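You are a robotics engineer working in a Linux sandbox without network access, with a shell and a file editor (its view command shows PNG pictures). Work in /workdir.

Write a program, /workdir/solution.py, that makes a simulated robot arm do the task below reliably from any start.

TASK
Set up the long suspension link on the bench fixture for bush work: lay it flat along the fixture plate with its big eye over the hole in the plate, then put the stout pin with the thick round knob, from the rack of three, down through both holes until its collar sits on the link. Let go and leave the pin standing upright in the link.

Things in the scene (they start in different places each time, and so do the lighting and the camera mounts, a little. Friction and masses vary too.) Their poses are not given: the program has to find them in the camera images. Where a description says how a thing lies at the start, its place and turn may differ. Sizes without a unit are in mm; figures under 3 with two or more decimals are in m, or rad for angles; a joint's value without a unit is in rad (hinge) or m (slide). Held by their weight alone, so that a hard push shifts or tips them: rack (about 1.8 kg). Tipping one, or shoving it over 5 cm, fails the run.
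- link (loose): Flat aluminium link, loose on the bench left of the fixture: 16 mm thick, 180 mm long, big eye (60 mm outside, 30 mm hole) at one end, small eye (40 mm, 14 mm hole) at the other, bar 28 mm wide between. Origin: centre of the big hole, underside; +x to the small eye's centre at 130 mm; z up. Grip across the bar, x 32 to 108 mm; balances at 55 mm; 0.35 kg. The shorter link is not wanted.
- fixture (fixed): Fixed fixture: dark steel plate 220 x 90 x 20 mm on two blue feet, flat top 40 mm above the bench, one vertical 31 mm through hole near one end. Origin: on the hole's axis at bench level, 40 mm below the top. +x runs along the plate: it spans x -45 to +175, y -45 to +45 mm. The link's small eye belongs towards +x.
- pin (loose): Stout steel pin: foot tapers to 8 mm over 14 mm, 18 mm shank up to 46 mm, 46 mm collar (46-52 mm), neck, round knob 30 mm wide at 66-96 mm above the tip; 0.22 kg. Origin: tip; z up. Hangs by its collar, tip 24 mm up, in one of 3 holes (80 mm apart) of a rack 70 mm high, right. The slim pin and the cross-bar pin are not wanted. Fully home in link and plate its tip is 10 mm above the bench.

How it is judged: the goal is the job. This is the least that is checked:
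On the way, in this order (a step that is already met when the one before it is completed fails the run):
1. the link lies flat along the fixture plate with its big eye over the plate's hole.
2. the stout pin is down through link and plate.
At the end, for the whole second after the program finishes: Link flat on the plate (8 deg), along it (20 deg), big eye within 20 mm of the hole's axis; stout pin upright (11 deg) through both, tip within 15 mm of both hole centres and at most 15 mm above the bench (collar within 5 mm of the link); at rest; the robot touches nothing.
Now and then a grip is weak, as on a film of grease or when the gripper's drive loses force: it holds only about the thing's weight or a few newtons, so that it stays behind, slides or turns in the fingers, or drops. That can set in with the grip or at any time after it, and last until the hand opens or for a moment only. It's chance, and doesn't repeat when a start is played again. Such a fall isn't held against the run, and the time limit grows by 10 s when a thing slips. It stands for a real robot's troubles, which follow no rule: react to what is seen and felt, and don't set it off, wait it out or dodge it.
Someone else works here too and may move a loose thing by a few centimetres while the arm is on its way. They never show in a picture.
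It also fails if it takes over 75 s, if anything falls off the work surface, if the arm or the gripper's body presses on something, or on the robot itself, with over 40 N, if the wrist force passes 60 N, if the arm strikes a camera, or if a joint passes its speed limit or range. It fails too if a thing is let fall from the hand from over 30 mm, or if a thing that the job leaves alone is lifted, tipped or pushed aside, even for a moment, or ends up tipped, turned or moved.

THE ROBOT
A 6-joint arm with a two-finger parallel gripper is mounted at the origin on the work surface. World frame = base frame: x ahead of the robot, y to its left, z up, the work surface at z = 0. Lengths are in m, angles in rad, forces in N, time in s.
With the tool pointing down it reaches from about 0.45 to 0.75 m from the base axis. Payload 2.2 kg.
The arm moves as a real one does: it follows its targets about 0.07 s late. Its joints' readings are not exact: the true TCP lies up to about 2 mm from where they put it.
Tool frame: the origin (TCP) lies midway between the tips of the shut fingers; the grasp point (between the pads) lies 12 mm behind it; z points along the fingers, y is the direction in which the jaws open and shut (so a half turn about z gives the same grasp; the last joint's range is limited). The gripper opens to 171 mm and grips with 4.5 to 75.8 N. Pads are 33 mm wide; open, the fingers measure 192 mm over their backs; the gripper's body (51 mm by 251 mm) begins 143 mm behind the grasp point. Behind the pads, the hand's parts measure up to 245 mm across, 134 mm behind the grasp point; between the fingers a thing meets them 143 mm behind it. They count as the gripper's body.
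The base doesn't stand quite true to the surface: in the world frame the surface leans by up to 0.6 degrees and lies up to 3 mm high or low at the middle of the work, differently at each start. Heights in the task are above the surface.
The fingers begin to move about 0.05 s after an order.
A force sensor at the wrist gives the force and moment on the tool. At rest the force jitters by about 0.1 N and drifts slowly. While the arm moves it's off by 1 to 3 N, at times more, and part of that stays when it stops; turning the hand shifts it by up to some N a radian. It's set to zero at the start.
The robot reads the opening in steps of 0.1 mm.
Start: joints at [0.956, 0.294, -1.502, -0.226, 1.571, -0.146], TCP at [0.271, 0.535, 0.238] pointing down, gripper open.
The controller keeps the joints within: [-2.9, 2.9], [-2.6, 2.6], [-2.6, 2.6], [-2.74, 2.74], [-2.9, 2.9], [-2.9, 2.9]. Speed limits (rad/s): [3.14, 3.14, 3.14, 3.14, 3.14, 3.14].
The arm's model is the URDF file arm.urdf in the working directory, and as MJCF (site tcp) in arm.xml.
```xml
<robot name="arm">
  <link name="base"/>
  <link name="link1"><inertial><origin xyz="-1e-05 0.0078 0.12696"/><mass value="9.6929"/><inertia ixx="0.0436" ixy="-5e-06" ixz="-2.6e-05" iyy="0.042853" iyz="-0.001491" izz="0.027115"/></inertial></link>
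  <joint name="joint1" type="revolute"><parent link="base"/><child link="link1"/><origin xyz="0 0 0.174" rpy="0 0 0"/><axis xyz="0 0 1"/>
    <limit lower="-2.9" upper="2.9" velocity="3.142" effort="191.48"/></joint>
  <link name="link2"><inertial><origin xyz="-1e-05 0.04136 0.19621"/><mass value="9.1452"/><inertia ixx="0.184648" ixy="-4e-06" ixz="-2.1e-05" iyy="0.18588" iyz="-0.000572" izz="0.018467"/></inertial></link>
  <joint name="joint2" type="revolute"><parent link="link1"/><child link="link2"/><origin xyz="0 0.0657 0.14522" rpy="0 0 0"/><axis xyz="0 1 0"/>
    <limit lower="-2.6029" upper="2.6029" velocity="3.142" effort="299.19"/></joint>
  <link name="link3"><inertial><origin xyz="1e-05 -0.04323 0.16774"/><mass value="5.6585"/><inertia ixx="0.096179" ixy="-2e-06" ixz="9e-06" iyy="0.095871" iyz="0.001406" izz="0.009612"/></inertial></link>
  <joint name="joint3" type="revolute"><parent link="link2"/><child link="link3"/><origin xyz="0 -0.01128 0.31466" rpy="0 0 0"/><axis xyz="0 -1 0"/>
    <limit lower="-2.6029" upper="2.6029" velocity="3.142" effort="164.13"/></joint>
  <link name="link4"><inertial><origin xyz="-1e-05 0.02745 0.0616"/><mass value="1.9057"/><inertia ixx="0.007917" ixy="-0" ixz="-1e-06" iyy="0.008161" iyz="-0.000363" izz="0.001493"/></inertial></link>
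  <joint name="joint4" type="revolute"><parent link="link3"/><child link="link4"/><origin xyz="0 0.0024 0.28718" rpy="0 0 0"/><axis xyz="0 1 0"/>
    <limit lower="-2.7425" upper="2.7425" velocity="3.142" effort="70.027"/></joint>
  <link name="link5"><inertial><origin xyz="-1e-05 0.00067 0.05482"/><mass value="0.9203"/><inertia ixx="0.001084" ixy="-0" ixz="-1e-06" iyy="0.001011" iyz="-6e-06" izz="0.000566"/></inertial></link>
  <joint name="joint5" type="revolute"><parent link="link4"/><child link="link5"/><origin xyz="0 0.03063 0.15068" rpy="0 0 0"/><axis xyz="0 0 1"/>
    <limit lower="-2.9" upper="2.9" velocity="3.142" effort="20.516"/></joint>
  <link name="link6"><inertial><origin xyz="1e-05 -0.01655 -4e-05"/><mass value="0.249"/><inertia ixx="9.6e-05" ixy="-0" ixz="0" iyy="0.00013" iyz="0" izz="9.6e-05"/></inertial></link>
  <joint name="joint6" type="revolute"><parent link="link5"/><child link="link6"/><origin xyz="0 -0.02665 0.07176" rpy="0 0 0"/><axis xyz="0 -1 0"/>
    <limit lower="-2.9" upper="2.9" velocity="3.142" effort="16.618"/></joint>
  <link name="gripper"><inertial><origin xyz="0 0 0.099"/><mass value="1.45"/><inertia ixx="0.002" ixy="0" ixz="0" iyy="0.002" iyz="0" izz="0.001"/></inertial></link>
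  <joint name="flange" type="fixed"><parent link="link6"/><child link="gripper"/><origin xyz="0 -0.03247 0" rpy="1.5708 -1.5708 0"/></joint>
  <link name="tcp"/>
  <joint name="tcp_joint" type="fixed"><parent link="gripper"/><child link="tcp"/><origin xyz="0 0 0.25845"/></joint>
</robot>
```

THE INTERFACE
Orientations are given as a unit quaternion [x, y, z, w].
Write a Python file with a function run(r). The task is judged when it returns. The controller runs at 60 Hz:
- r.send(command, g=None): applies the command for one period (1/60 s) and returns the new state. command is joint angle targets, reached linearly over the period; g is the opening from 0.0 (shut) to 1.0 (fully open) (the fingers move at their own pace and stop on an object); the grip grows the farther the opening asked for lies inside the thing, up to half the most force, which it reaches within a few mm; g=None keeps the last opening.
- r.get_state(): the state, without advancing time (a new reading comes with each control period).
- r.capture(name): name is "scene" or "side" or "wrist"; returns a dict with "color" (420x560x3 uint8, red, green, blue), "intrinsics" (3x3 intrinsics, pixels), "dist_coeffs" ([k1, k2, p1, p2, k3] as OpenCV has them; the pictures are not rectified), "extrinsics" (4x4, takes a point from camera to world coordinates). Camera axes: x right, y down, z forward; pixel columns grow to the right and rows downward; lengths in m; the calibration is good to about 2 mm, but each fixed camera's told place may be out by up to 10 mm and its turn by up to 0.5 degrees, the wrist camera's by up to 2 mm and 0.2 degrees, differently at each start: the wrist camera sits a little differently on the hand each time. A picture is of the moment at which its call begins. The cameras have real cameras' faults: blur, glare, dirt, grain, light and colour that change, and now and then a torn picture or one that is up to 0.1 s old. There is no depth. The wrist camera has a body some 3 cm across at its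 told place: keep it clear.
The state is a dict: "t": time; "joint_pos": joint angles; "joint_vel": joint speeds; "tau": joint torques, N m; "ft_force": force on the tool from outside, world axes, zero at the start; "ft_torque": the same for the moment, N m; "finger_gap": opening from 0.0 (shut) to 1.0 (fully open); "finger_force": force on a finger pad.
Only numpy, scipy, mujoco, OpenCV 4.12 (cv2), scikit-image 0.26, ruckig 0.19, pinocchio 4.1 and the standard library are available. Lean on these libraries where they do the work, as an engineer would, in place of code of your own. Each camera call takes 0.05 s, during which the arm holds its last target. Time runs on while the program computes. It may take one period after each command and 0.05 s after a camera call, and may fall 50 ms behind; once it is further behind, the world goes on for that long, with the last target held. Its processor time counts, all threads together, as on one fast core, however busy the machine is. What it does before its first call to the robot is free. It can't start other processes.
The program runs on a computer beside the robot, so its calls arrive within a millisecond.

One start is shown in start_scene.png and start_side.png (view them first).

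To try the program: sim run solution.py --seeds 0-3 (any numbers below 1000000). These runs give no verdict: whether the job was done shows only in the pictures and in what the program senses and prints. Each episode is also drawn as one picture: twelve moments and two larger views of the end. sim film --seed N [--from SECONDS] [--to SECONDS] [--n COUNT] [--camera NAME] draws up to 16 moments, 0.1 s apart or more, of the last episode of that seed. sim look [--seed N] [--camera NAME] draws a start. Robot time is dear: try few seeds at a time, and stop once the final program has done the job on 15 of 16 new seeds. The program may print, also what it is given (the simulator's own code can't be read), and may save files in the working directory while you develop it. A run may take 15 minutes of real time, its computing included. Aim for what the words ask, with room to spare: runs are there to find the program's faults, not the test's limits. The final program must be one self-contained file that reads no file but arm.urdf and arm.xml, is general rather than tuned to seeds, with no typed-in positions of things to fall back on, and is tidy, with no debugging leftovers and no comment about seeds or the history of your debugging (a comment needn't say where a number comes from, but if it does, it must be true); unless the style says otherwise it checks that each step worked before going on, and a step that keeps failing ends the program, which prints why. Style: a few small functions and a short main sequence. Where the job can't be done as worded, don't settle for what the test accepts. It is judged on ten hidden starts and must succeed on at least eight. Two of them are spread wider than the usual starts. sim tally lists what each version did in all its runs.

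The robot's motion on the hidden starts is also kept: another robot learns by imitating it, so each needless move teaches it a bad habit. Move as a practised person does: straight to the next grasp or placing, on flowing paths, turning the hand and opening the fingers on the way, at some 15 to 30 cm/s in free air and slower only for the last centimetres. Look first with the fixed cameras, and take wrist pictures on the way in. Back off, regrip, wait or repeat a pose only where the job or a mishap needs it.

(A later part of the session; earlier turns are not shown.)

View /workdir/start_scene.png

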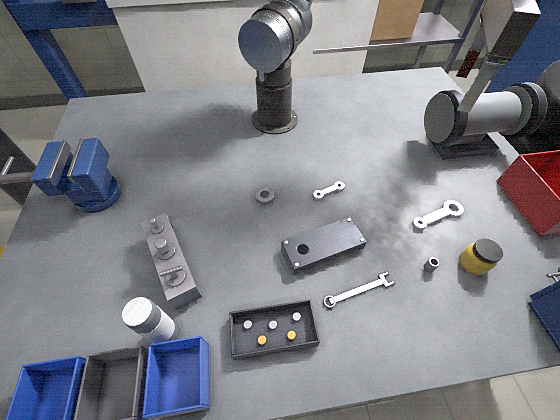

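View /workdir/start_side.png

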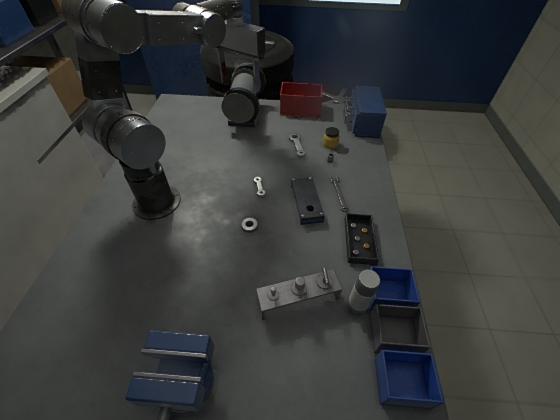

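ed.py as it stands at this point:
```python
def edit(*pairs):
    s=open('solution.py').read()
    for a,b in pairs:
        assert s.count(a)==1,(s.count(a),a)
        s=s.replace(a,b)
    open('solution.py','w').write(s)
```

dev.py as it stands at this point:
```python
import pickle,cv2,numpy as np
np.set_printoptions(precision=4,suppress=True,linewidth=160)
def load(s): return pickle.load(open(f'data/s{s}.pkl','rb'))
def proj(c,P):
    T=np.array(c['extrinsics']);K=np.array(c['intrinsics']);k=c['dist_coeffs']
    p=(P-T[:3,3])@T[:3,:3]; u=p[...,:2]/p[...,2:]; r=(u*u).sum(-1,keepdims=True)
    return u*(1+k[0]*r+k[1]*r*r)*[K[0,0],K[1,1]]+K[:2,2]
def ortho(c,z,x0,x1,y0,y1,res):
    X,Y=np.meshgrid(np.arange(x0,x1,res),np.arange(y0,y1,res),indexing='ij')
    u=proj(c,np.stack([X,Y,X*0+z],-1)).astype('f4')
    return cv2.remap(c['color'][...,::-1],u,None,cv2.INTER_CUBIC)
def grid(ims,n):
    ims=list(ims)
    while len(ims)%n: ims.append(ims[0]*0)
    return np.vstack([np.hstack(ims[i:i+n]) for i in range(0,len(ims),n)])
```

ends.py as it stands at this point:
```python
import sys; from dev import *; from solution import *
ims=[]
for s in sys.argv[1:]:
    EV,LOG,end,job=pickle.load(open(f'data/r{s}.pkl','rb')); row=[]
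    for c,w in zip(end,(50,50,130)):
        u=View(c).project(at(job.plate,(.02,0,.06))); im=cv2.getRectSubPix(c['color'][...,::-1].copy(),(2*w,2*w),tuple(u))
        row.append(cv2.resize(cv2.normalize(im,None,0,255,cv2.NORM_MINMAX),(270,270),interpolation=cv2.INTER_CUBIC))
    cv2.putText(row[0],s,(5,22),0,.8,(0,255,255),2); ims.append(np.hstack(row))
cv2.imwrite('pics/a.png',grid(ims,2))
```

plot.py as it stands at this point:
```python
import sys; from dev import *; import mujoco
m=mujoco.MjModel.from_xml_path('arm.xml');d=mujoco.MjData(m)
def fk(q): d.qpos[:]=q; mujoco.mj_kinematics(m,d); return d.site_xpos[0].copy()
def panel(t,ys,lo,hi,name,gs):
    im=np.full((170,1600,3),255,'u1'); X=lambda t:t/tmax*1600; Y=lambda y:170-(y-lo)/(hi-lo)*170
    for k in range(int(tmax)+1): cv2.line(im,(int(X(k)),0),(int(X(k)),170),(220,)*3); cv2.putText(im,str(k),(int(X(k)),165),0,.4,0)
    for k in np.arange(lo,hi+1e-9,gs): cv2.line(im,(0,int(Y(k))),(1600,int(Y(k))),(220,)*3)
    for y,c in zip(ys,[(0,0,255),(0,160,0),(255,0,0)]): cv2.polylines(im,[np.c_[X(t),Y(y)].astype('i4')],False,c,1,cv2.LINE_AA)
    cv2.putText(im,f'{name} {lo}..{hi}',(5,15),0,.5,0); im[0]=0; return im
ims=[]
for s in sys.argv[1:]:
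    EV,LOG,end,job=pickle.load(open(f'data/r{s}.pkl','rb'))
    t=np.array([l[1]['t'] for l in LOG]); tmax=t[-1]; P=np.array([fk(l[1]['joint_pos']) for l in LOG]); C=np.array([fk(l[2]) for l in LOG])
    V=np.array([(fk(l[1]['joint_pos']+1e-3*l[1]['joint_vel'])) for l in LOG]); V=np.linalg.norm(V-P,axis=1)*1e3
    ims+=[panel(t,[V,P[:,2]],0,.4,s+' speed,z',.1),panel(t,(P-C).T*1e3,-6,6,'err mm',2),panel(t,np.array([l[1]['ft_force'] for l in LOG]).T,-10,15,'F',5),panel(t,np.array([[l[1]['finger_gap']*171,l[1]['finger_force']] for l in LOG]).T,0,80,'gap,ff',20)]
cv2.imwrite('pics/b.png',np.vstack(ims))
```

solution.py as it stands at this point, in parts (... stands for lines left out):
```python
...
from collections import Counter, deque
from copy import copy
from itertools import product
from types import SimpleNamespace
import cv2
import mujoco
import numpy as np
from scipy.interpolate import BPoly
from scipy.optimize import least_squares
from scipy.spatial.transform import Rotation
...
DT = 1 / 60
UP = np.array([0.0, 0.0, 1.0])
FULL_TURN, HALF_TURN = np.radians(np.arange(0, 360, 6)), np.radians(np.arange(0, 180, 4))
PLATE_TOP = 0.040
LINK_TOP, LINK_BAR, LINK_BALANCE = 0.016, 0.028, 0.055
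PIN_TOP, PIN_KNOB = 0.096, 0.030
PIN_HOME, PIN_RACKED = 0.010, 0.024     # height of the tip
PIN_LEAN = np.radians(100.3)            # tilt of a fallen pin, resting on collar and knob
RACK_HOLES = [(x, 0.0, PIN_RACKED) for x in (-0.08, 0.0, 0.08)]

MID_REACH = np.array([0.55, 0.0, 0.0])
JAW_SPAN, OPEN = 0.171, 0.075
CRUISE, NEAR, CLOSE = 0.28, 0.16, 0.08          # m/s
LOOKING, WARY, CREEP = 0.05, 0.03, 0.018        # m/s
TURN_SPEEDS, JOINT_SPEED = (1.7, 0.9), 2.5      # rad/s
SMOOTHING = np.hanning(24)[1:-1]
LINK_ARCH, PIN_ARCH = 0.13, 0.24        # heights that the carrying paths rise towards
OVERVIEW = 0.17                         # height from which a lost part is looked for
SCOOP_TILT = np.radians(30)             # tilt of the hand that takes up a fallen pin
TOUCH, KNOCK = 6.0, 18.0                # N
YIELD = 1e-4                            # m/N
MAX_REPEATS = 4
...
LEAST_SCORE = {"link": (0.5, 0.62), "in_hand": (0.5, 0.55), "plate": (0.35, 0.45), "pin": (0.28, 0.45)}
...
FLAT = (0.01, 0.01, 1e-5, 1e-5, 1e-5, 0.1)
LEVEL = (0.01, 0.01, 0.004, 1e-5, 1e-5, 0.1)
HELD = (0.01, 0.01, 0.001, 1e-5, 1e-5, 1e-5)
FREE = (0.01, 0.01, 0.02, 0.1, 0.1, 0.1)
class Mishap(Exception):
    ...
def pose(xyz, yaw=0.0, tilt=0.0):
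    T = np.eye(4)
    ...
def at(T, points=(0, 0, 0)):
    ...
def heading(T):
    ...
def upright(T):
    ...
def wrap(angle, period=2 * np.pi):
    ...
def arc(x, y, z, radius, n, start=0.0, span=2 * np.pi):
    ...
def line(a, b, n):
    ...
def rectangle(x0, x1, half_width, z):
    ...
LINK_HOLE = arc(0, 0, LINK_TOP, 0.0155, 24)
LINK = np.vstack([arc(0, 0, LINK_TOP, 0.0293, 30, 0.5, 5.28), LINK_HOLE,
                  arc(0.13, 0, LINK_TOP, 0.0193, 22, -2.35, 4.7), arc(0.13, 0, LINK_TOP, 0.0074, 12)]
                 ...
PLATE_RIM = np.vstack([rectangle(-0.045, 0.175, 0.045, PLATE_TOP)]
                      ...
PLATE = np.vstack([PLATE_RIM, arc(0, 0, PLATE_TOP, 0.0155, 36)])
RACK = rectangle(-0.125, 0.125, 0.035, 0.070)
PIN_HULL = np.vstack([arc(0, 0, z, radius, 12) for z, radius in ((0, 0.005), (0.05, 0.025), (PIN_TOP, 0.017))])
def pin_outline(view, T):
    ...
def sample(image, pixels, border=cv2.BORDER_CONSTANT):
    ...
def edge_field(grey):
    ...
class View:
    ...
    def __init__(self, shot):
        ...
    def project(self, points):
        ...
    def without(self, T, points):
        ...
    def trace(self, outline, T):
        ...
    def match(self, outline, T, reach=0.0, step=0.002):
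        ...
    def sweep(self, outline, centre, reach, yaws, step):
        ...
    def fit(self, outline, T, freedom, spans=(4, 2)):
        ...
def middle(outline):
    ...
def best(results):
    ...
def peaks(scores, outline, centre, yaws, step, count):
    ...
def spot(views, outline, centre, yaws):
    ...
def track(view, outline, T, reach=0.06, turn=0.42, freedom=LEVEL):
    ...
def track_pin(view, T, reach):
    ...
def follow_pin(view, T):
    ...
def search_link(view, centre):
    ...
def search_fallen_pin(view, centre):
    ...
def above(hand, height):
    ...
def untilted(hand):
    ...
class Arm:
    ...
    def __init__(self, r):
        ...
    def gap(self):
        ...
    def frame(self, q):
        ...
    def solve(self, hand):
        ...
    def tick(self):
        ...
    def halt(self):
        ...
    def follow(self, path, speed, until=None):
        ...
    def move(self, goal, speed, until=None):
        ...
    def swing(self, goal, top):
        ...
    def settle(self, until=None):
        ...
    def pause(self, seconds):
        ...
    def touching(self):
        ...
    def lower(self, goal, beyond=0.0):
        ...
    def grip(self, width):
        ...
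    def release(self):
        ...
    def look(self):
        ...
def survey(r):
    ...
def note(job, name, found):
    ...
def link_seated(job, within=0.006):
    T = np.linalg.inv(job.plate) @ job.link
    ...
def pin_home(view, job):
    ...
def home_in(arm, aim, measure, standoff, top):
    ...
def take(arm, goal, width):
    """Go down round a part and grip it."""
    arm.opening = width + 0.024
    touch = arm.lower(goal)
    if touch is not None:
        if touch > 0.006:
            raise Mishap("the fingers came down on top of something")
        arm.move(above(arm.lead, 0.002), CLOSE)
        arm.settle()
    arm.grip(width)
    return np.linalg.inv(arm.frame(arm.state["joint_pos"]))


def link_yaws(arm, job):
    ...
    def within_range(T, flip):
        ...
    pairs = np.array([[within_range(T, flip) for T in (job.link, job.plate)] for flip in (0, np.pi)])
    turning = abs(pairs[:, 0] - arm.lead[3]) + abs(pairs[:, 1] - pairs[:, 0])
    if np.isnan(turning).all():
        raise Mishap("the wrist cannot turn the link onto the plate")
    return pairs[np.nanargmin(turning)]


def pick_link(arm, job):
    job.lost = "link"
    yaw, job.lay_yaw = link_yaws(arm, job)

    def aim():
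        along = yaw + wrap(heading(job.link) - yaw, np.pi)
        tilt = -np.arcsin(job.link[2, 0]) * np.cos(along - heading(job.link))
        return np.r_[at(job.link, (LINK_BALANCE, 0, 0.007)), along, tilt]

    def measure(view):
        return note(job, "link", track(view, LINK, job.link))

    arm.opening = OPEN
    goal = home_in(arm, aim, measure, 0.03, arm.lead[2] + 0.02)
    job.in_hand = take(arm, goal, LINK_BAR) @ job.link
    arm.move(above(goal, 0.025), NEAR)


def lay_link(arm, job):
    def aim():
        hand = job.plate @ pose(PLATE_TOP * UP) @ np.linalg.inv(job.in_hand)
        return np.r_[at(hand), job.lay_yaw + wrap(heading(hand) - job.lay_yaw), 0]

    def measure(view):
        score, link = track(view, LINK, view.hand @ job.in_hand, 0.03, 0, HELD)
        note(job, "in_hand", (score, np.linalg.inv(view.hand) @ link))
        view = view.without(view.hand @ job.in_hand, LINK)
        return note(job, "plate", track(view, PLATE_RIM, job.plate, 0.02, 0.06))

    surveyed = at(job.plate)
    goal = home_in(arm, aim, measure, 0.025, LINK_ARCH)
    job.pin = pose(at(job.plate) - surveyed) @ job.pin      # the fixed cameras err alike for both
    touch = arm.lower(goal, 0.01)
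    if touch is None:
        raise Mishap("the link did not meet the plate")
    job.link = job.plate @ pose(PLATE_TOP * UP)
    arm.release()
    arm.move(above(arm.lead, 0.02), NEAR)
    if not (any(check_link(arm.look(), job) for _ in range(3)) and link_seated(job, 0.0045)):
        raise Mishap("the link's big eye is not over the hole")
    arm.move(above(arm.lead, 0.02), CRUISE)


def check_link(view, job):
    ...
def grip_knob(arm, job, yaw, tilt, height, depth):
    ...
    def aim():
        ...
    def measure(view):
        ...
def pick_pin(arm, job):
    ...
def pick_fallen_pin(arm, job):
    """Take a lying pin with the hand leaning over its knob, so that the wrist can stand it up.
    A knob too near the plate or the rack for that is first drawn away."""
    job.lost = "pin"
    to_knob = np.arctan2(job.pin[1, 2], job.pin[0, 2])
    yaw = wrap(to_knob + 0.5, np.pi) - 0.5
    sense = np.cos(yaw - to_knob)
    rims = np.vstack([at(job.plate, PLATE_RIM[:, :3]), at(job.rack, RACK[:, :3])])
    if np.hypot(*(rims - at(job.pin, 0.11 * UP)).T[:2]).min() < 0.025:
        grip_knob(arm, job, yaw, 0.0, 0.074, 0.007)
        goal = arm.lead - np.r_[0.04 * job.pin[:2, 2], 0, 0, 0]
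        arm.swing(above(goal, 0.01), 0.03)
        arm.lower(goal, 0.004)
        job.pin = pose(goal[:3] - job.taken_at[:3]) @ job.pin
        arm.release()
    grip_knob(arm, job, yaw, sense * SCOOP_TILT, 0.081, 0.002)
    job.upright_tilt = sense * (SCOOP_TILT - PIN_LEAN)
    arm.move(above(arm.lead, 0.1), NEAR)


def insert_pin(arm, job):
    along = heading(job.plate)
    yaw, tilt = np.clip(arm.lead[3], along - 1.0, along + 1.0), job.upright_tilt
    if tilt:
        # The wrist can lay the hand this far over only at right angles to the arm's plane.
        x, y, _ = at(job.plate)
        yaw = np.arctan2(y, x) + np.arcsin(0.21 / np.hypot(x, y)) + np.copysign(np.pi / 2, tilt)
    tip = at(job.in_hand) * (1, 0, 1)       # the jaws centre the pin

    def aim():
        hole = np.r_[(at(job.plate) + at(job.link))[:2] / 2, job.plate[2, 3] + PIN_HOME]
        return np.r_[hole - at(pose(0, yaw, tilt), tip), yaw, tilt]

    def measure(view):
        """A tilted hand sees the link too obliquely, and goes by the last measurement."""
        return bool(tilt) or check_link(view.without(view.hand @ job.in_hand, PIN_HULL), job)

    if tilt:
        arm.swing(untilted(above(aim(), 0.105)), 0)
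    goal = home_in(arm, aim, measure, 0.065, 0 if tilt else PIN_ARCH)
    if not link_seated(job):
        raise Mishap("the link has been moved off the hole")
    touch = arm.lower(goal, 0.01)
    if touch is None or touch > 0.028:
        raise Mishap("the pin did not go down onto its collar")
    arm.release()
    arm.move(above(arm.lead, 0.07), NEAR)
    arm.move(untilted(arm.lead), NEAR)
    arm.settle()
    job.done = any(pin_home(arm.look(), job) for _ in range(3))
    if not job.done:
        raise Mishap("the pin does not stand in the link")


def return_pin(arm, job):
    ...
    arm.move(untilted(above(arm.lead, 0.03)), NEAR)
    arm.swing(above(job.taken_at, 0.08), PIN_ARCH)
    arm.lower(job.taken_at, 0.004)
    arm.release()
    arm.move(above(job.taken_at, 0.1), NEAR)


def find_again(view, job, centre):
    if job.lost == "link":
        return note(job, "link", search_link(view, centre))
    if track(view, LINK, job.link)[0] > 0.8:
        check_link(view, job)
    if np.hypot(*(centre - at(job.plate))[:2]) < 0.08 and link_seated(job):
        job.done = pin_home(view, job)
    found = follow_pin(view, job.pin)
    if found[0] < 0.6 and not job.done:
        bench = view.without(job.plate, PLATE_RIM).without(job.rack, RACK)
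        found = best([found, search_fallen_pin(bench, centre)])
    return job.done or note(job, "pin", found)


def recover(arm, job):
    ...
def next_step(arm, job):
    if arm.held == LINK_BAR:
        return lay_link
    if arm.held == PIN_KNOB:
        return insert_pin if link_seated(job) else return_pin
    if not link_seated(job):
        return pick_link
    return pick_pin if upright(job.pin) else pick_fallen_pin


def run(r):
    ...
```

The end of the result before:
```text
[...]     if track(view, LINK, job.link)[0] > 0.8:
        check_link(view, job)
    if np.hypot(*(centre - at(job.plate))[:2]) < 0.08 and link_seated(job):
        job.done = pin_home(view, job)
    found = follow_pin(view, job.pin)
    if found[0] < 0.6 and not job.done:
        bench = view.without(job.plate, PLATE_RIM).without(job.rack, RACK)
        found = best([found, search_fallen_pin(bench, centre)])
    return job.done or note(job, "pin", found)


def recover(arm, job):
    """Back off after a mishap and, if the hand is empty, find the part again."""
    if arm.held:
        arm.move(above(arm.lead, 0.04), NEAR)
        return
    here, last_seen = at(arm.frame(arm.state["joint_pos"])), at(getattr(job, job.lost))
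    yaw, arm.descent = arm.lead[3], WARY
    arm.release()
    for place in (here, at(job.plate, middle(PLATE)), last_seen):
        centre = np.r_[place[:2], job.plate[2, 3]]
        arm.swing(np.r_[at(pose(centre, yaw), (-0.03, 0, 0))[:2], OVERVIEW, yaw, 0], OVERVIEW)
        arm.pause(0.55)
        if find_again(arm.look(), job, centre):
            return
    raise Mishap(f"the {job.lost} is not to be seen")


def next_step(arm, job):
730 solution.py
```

```bash
cd /workdir; python3 - <<'E'
from ed import edit
edit(
('''    if not (any(check_link(arm.look(), job) for _ in range(3)) and link_seated(job, 0.0045)):''','''    if not any(check_link(arm.look(), job) and link_seated(job, 0.0045) for _ in range(3)):'''),
('''        return bool(tilt) or check_link(view.without(view.hand @ job.in_hand, PIN_HULL), job)
''','''        view = view.without(view.hand @ job.in_hand, PIN_HULL)
        return bool(tilt) or (check_link(view, job) and link_seated(job))
'''),
('''    if not link_seated(job):
        raise Mishap("the link has been moved off the hole")
    touch = arm.lower(goal, 0.01)
''','''    touch = arm.lower(goal, 0.014)
'''),
("arm.lower(goal, 0.01)\n","arm.lower(goal, 0.014)\n"),
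("0.074, 0.007)\n","0.074, 0.007)\n        arm.held = None     # not a grip to carry it with: any mishap lets go\n"),
("        # The wrist can lay the hand this far over only at right angles to the arm's plane.\n","        # A hand laid this far over points across the arm's plane, its TCP 0.21 m beside it.\n"),
("def lay_link(arm, job):\n",'def lay_link(arm, job):\n    """Lay the held link along the plate, big eye over the hole, and check how it lies."""\n'),
("def pick_link(arm, job):\n",'def pick_link(arm, job):\n    """Take the link across its bar, where it balances."""\n'),
("def insert_pin(arm, job):\n",'def insert_pin(arm, job):\n    """Lower the held pin through both holes onto its collar, let go and check that it stands."""\n'),
("def find_again(view, job, centre):\n",'def find_again(view, job, centre):\n    """Look round centre for the lost part. A dropped pin may have shifted the link, or gone home."""\n'),
('"""Go down round a part and grip it."""','"""Go down round a part and grip it; returns the transform from world to hand."""'),
("MID_REACH = np.array([0.55, 0.0, 0.0])","MID_REACH = np.array([0.55, 0.0, 0.0])  # middle of the bench area that is searched"),
)
E
cat > films.py <<'E'
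import sys,glob,os; from dev import *
ims=[]
for s in sys.argv[1:]:
    im=cv2.imread(max(glob.glob(f'pics/film_*_{s}.png'),key=os.path.getmtime))[675:]
    a=im[30:340,130:440]; b=cv2.resize(im[130:370,820:1060],(480,480),interpolation=cv2.INTER_CUBIC)
    o=np.hstack([cv2.resize(a,(400,400)),cv2.resize(cv2.normalize(b,None,0,255,cv2.NORM_MINMAX),(400,400))]); cv2.putText(o,s,(5,25),0,.9,(0,0,255),2); ims.append(o)
cv2.imwrite('pics/a.png',grid(ims[:8],2)); cv2.imwrite('pics/b.png',grid(ims[8:] or ims,2))
E
sim run solution.py --seeds 1000-1015 | grep -v "printed:" | sed 's/(forces.*limit)//'; python3 films.py {1000..1015}
```

```text
seed 1000: ran (16.22 s, 0.75 s of it while the program computed)
  peaks : {'wrist_N': 7.99, 'joint_speed': 0.59}; upsets: ['link was moved 30 mm at 1.6 s']
    Done: the link lies on the fixture with the stout pin through it.
seed 1001: ran (16.05 s, 0.77 s of it while the program computed)
  peaks : {'wrist_N': 6.69, 'joint_speed': 0.44}; upsets: ['link was moved 31 mm at 2.2 s']
    Done: the link lies on the fixture with the stout pin through it.
seed 1002: ran (17.57 s, 0.8 s of it while the program computed)
  peaks : {'wrist_N': 6.4, 'joint_speed': 0.64}
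    Done: the link lies on the fixture with the stout pin through it.
seed 1003: ran (16.17 s, 0.75 s of it while the program computed)
  peaks : {'wrist_N': 6.7, 'joint_speed': 0.46}; upsets: ['link was moved 34 mm at 1.5 s']
    Done: the link lies on the fixture with the stout pin through it.
seed 1004: ran (15.88 s, 0.85 s of it while the program computed)
  peaks : {'wrist_N': 6.7, 'joint_speed': 0.59}; upsets: ['link was moved 32 mm at 2.2 s']
    Done: the link lies on the fixture with the stout pin through it.
seed 1005: ran (17.61 s, 0.92 s of it while the program computed)
  peaks : {'wrist_N': 6.61, 'joint_speed': 0.31}
    Done: the link lies on the fixture with the stout pin through it.
seed 1006: ran (16.56 s, 0.94 s of it while the program computed)
  peaks : {'wrist_N': 18.07, 'joint_speed': 0.58}; upsets: ['link was moved 27 mm at 2.0 s']
    Done: the link lies on the fixture with the stout pin through it.
seed 1007: ran (17.54 s, 0.88 s of it while the program computed)
  peaks : {'wrist_N': 10.01, 'joint_speed': 0.56}; upsets: ['link was moved 19 mm at 1.7 s']
    Done: the link lies on the fixture with the stout pin through it.
seed 1008: ran (22.54 s, 2.77 s of it while the program computed)
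  peaks : {'wrist_N': 8.1, 'joint_speed': 0.63}; upsets: ['link was moved 19 mm at 1.5 s']
    insert_pin: the part slipped out of the fingers
    Done: the link lies on the fixture with the stout pin through it.
seed 1009: ran (16.18 s, 0.88 s of it while the program computed)
  peaks : {'wrist_N': 7.47, 'joint_speed': 0.38}; upsets: ['link was moved 32 mm at 2.0 s']
    Done: the link lies on the fixture with the stout pin through it.
seed 1010: ran (16.22 s, 0.82 s of it while the program computed)
  peaks : {'wrist_N': 7.43, 'joint_speed': 0.52}
    Done: the link lies on the fixture with the stout pin through it.
seed 1011: ran (15.58 s, 0.83 s of it while the program computed)
  peaks : {'wrist_N': 7.81, 'joint_speed': 0.33}; upsets: ['link was moved 32 mm at 2.0 s']
    Done: the link lies on the fixture with the stout pin through it.
seed 1012: ran (16.27 s, 0.81 s of it while the program computed)
  peaks : {'wrist_N': 7.27, 'joint_speed': 0.6}
    Done: the link lies on the fixture with the stout pin through it.
seed 1013: ran (17.38 s, 0.77 s of it while the program computed)
  peaks : {'wrist_N': 7.17, 'joint_speed': 0.46}; upsets: ['link was moved 30 mm at 2.3 s']
    Done: the link lies on the fixture with the stout pin through it.
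seed 1014: ran (16.29 s, 0.66 s of it while the program computed)
  peaks : {'wrist_N': 6.87, 'joint_speed': 0.47}
    Done: the link lies on the fixture with the stout pin through it.
seed 1015: ran (15.92 s, 0.83 s of it while the program computed)
  peaks : {'wrist_N': 7.26, 'joint_speed': 0.42}; upsets: ['link was moved 29 mm at 1.9 s']
    Done: the link lies on the fixture with the stout pin through it.
seed 1000 drawn, picture: /workdir/pics/film_92_1000.png
seed 1001 drawn, picture: /workdir/pics/film_92_1001.png
seed 1002 drawn, picture: /workdir/pics/film_92_1002.png
seed 1003 drawn, picture: /workdir/pics/film_92_1003.png
seed 1004 drawn, picture: /workdir/pics/film_92_1004.png
seed 1005 drawn, picture: /workdir/pics/film_92_1005.png
seed 1006 drawn, picture: /workdir/pics/film_92_1006.png
seed 1007 drawn, picture: /workdir/pics/film_92_1007.png
seed 1008 drawn, picture: /workdir/pics/film_92_1008.png
seed 1009 drawn, picture: /workdir/pics/film_92_1009.png
seed 1010 drawn, picture: /workdir/pics/film_92_1010.png
seed 1011 drawn, picture: /workdir/pics/film_92_1011.png
seed 1012 drawn, picture: /workdir/pics/film_92_1012.png
seed 1013 drawn, picture: /workdir/pics/film_92_1013.png
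seed 1014 drawn, picture: /workdir/pics/film_92_1014.png
seed 1015 drawn, picture: /workdir/pics/film_92_1015.png
16 run
```

View /workdir/pics/a.png

View /workdir/pics/b.png

View /workdir/pics/film_92_1008.png

```bash
cd /workdir; sim tally | tail -40; grep -n -i "seed\|debug\|open(" solution.py
```

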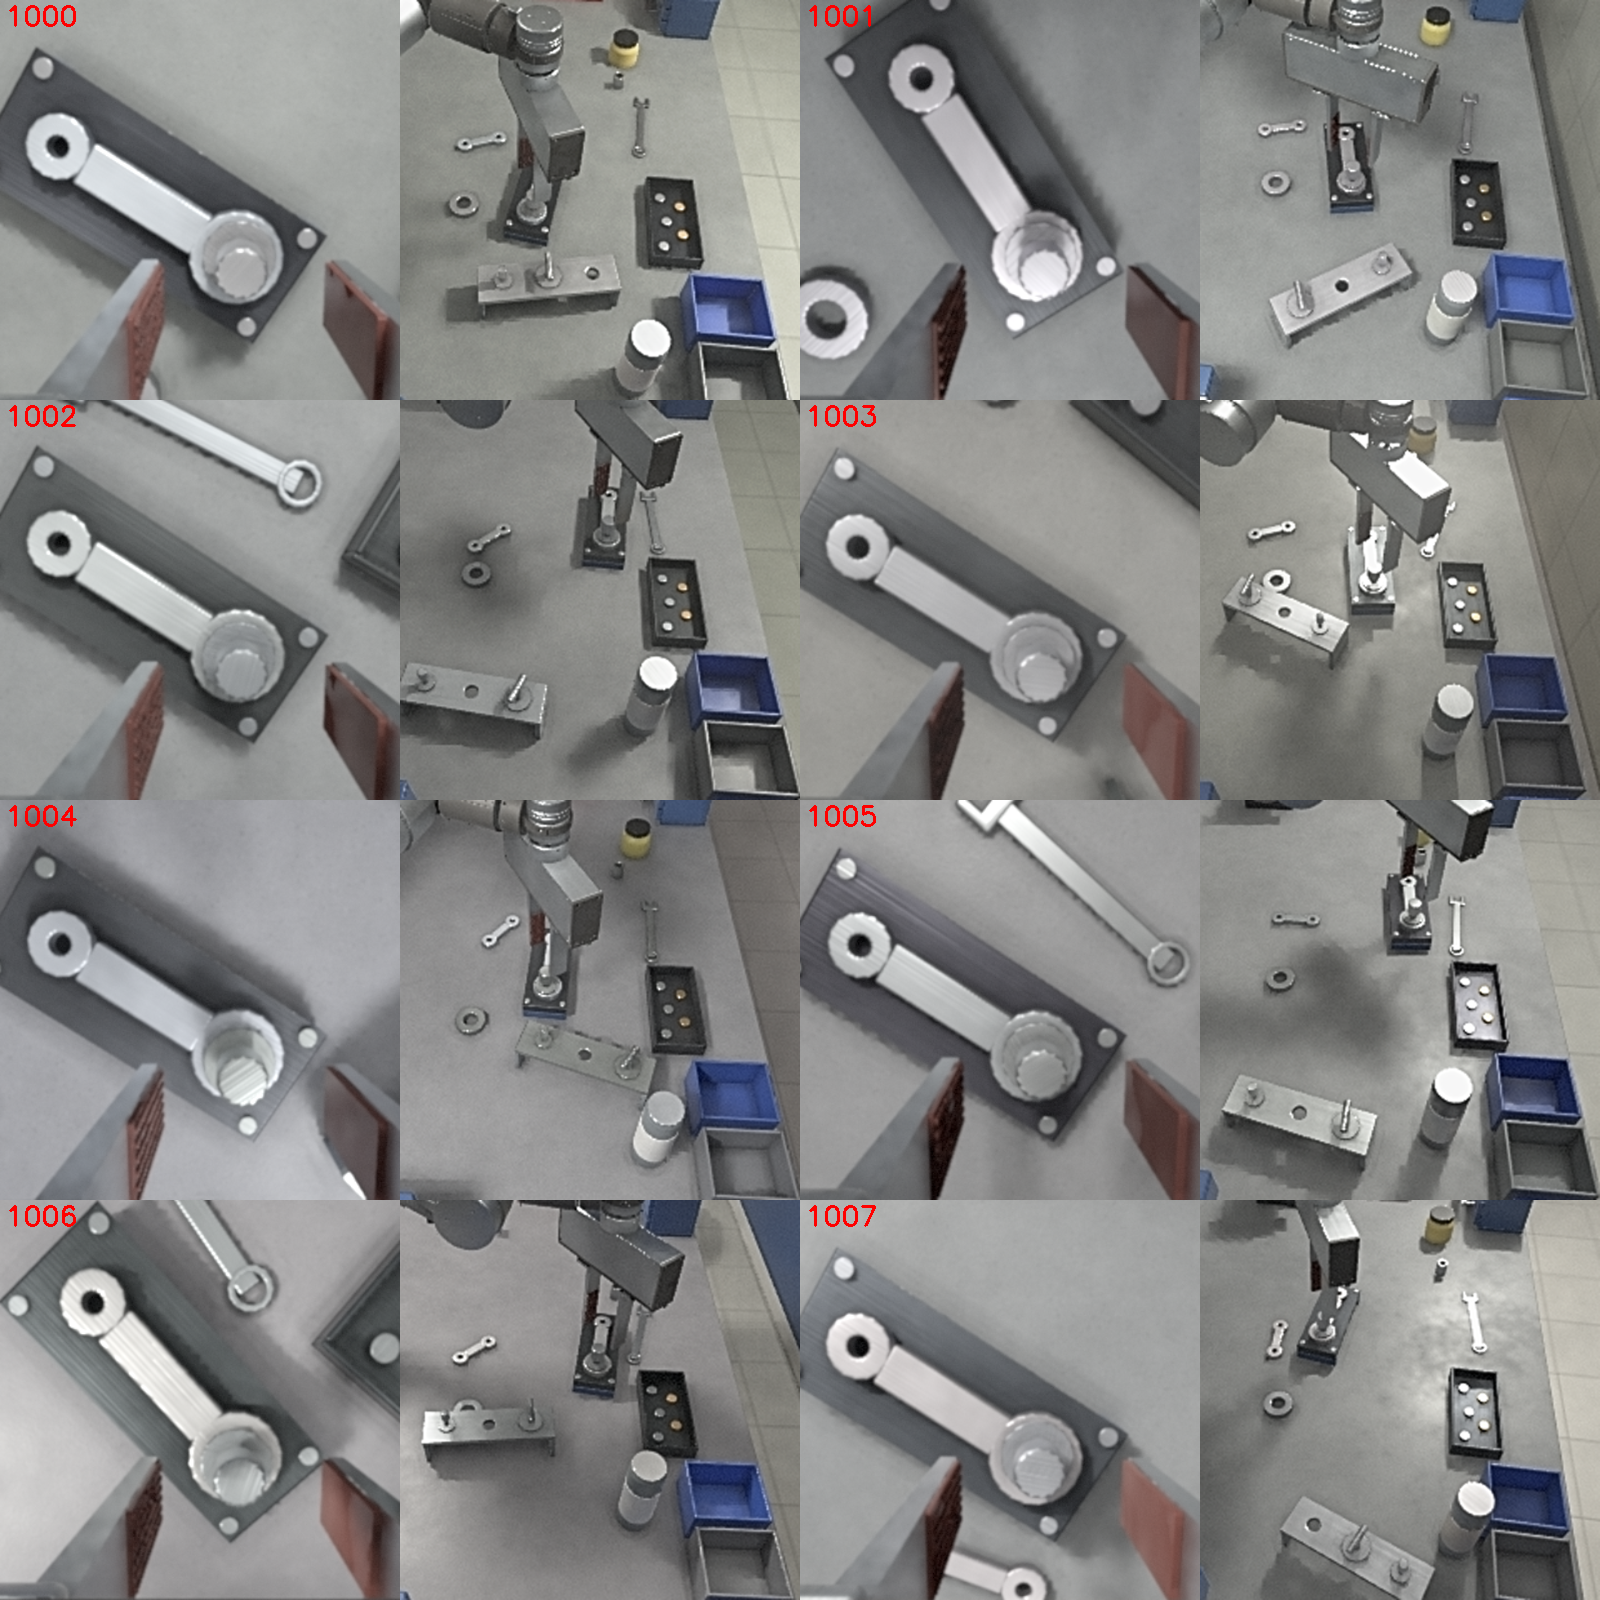

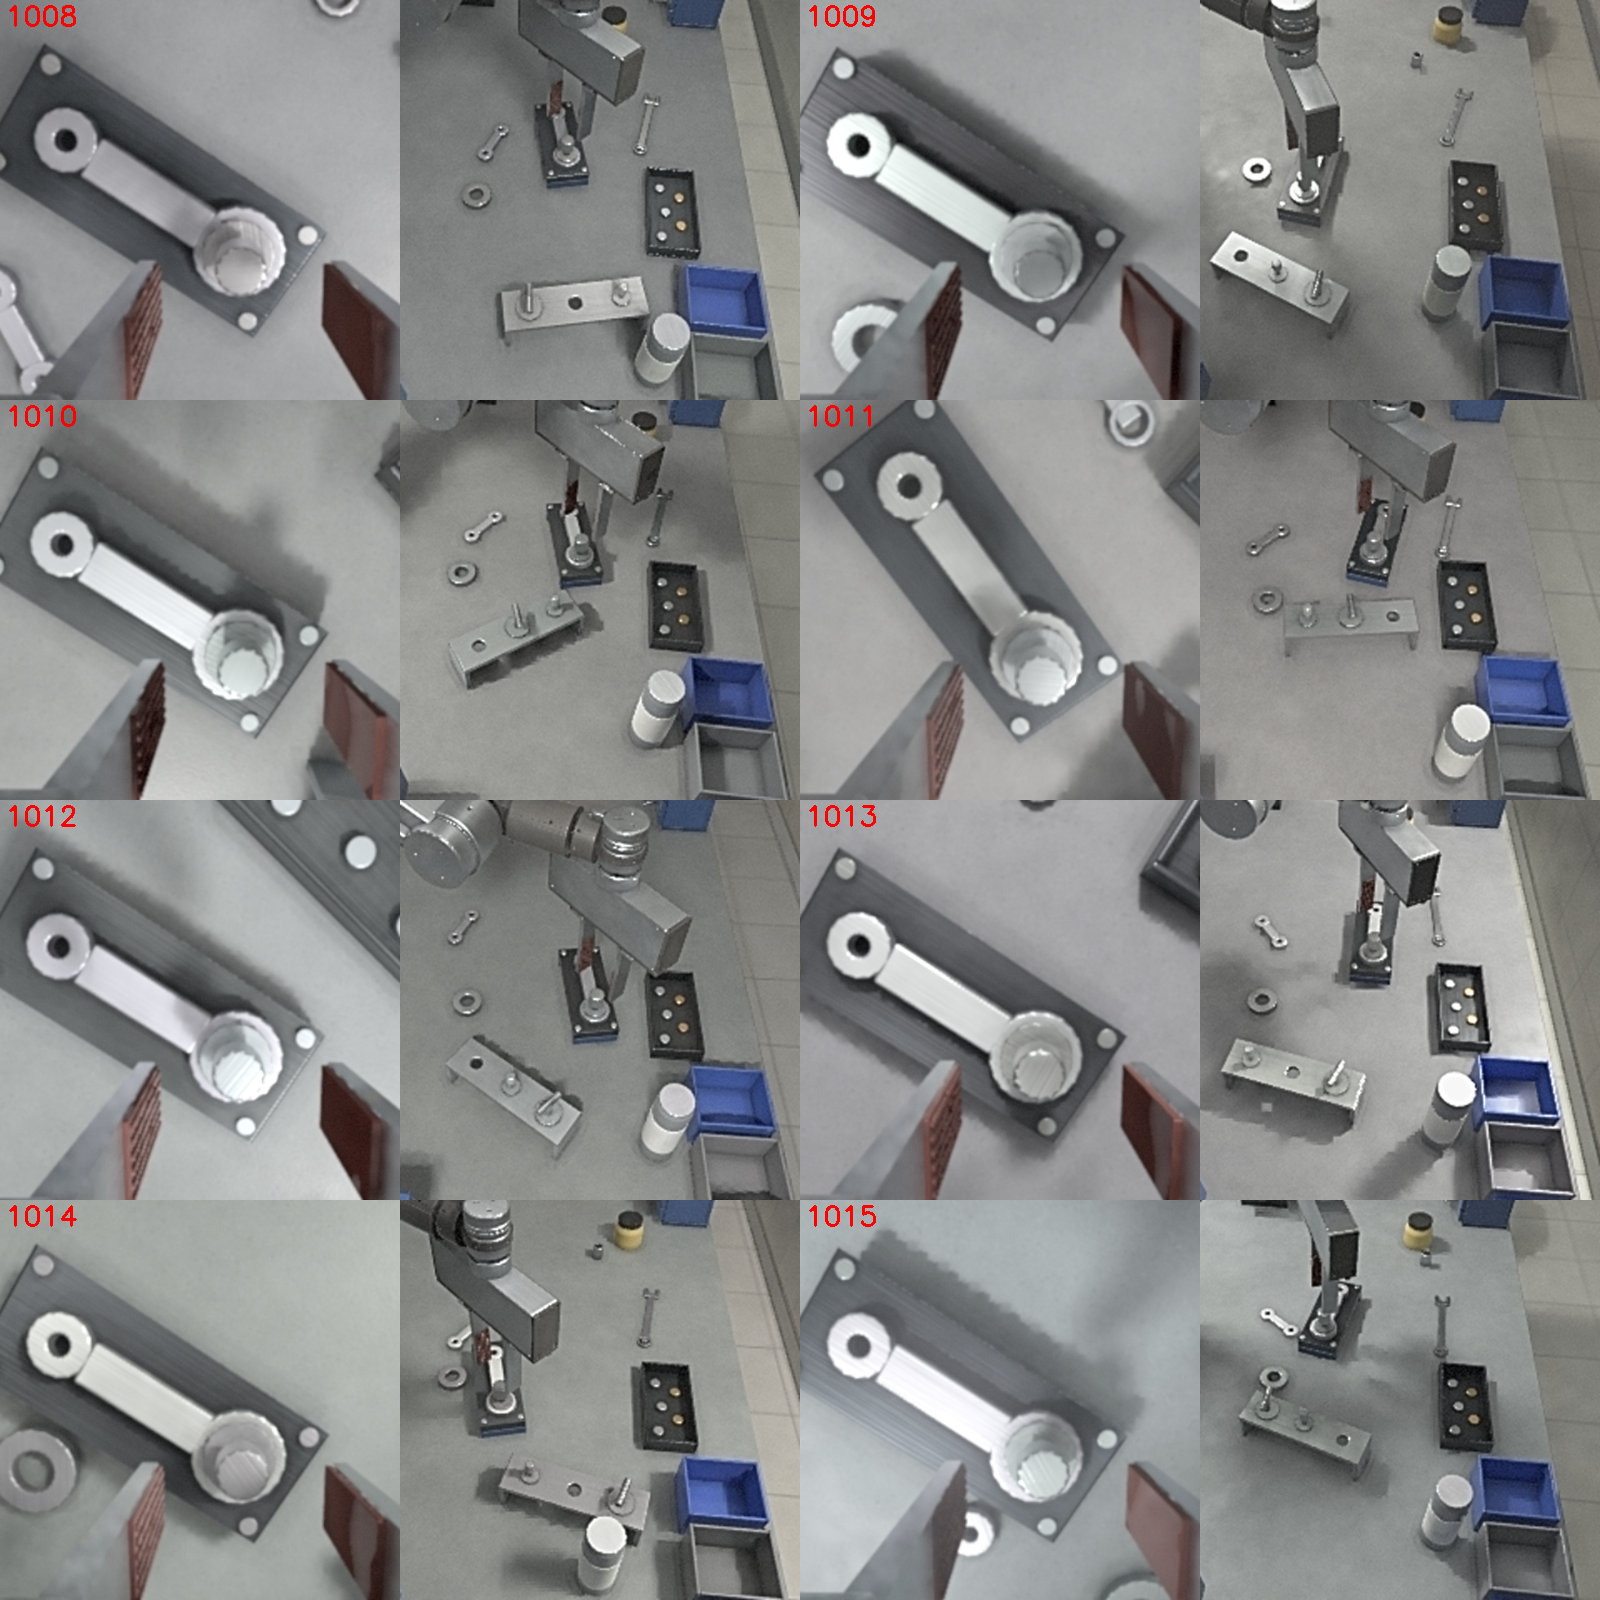

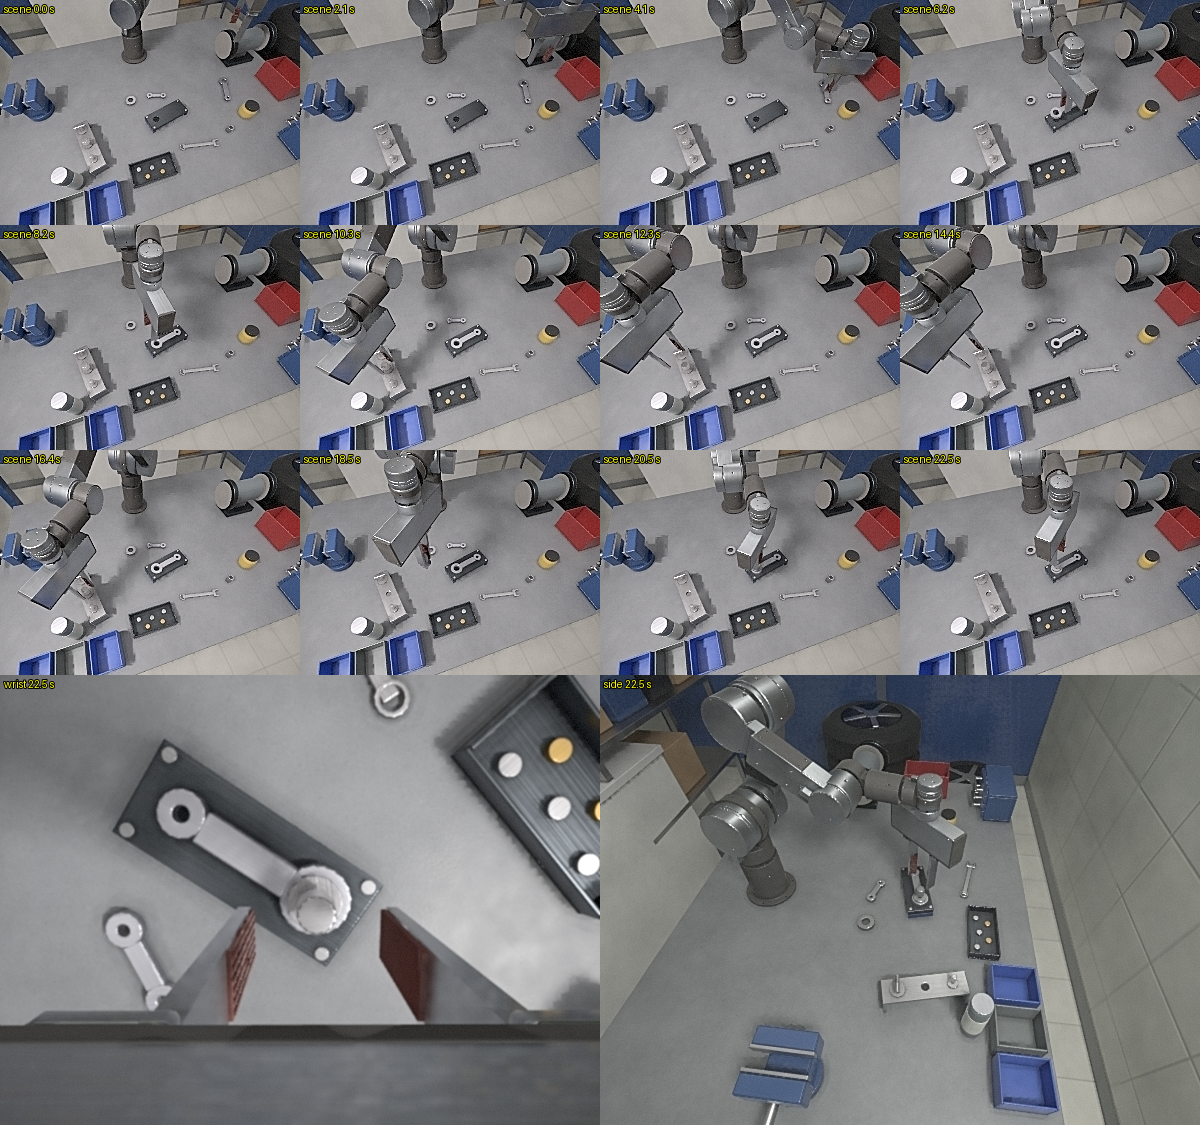

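```text
versions 1-4: 30 runs
version 5, devrun.py: 6 runs, on seeds 2-7; peak wrist force 65 N, highest fall 0 mm, largest shift of a thing to be left alone 0 mm
version 6, devrun.py: 8 runs, on seeds 3,5,8-13; peak wrist force 7 N, highest fall 0 mm, largest shift of a thing to be left alone 2 mm
version 7, devrun.py: 2 runs, on seeds 14-15; peak wrist force 7 N, highest fall 57 mm, largest shift of a thing to be left alone 3 mm
version 8, devrun.py: 3 runs, on seeds 16-18; peak wrist force 8 N, highest fall 118 mm, largest shift of a thing to be left alone 2 mm
version 9, devrun.py: 4 runs, on seeds 16-19; peak wrist force 47 N, highest fall 131 mm, largest shift of a thing to be left alone 3 mm
version 10, devrun.py: 4 runs, on seeds 16-19; peak wrist force 15 N, highest fall 122 mm, largest shift of a thing to be left alone 3 mm
version 11, devrun.py: 6 runs, on seeds 16-21; peak wrist force 13 N, highest fall 118 mm, largest shift of a thing to be left alone 3 mm
version 12, devrun.py: 2 runs, on seeds 17,21; peak wrist force 23 N, highest fall 134 mm, largest shift of a thing to be left alone 7 mm
version 13, devrun.py: 4 runs, on seeds 22-25; peak wrist force 59 N, highest fall 76 mm, largest shift of a thing to be left alone 3 mm
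version 14, devrun.py: 1 runs, on seeds 23; peak wrist force 7 N, highest fall 39 mm, largest shift of a thing to be left alone 0 mm
version 15, devrun.py: 6 runs, on seeds 26-31; peak wrist force 8 N, highest fall 77 mm, largest shift of a thing to be left alone 2 mm
version 16, solution.py as it stands: 16 runs, on seeds 1000-1015; peak wrist force 18 N, highest fall 0 mm, largest shift of a thing to be left alone 2 mm
```

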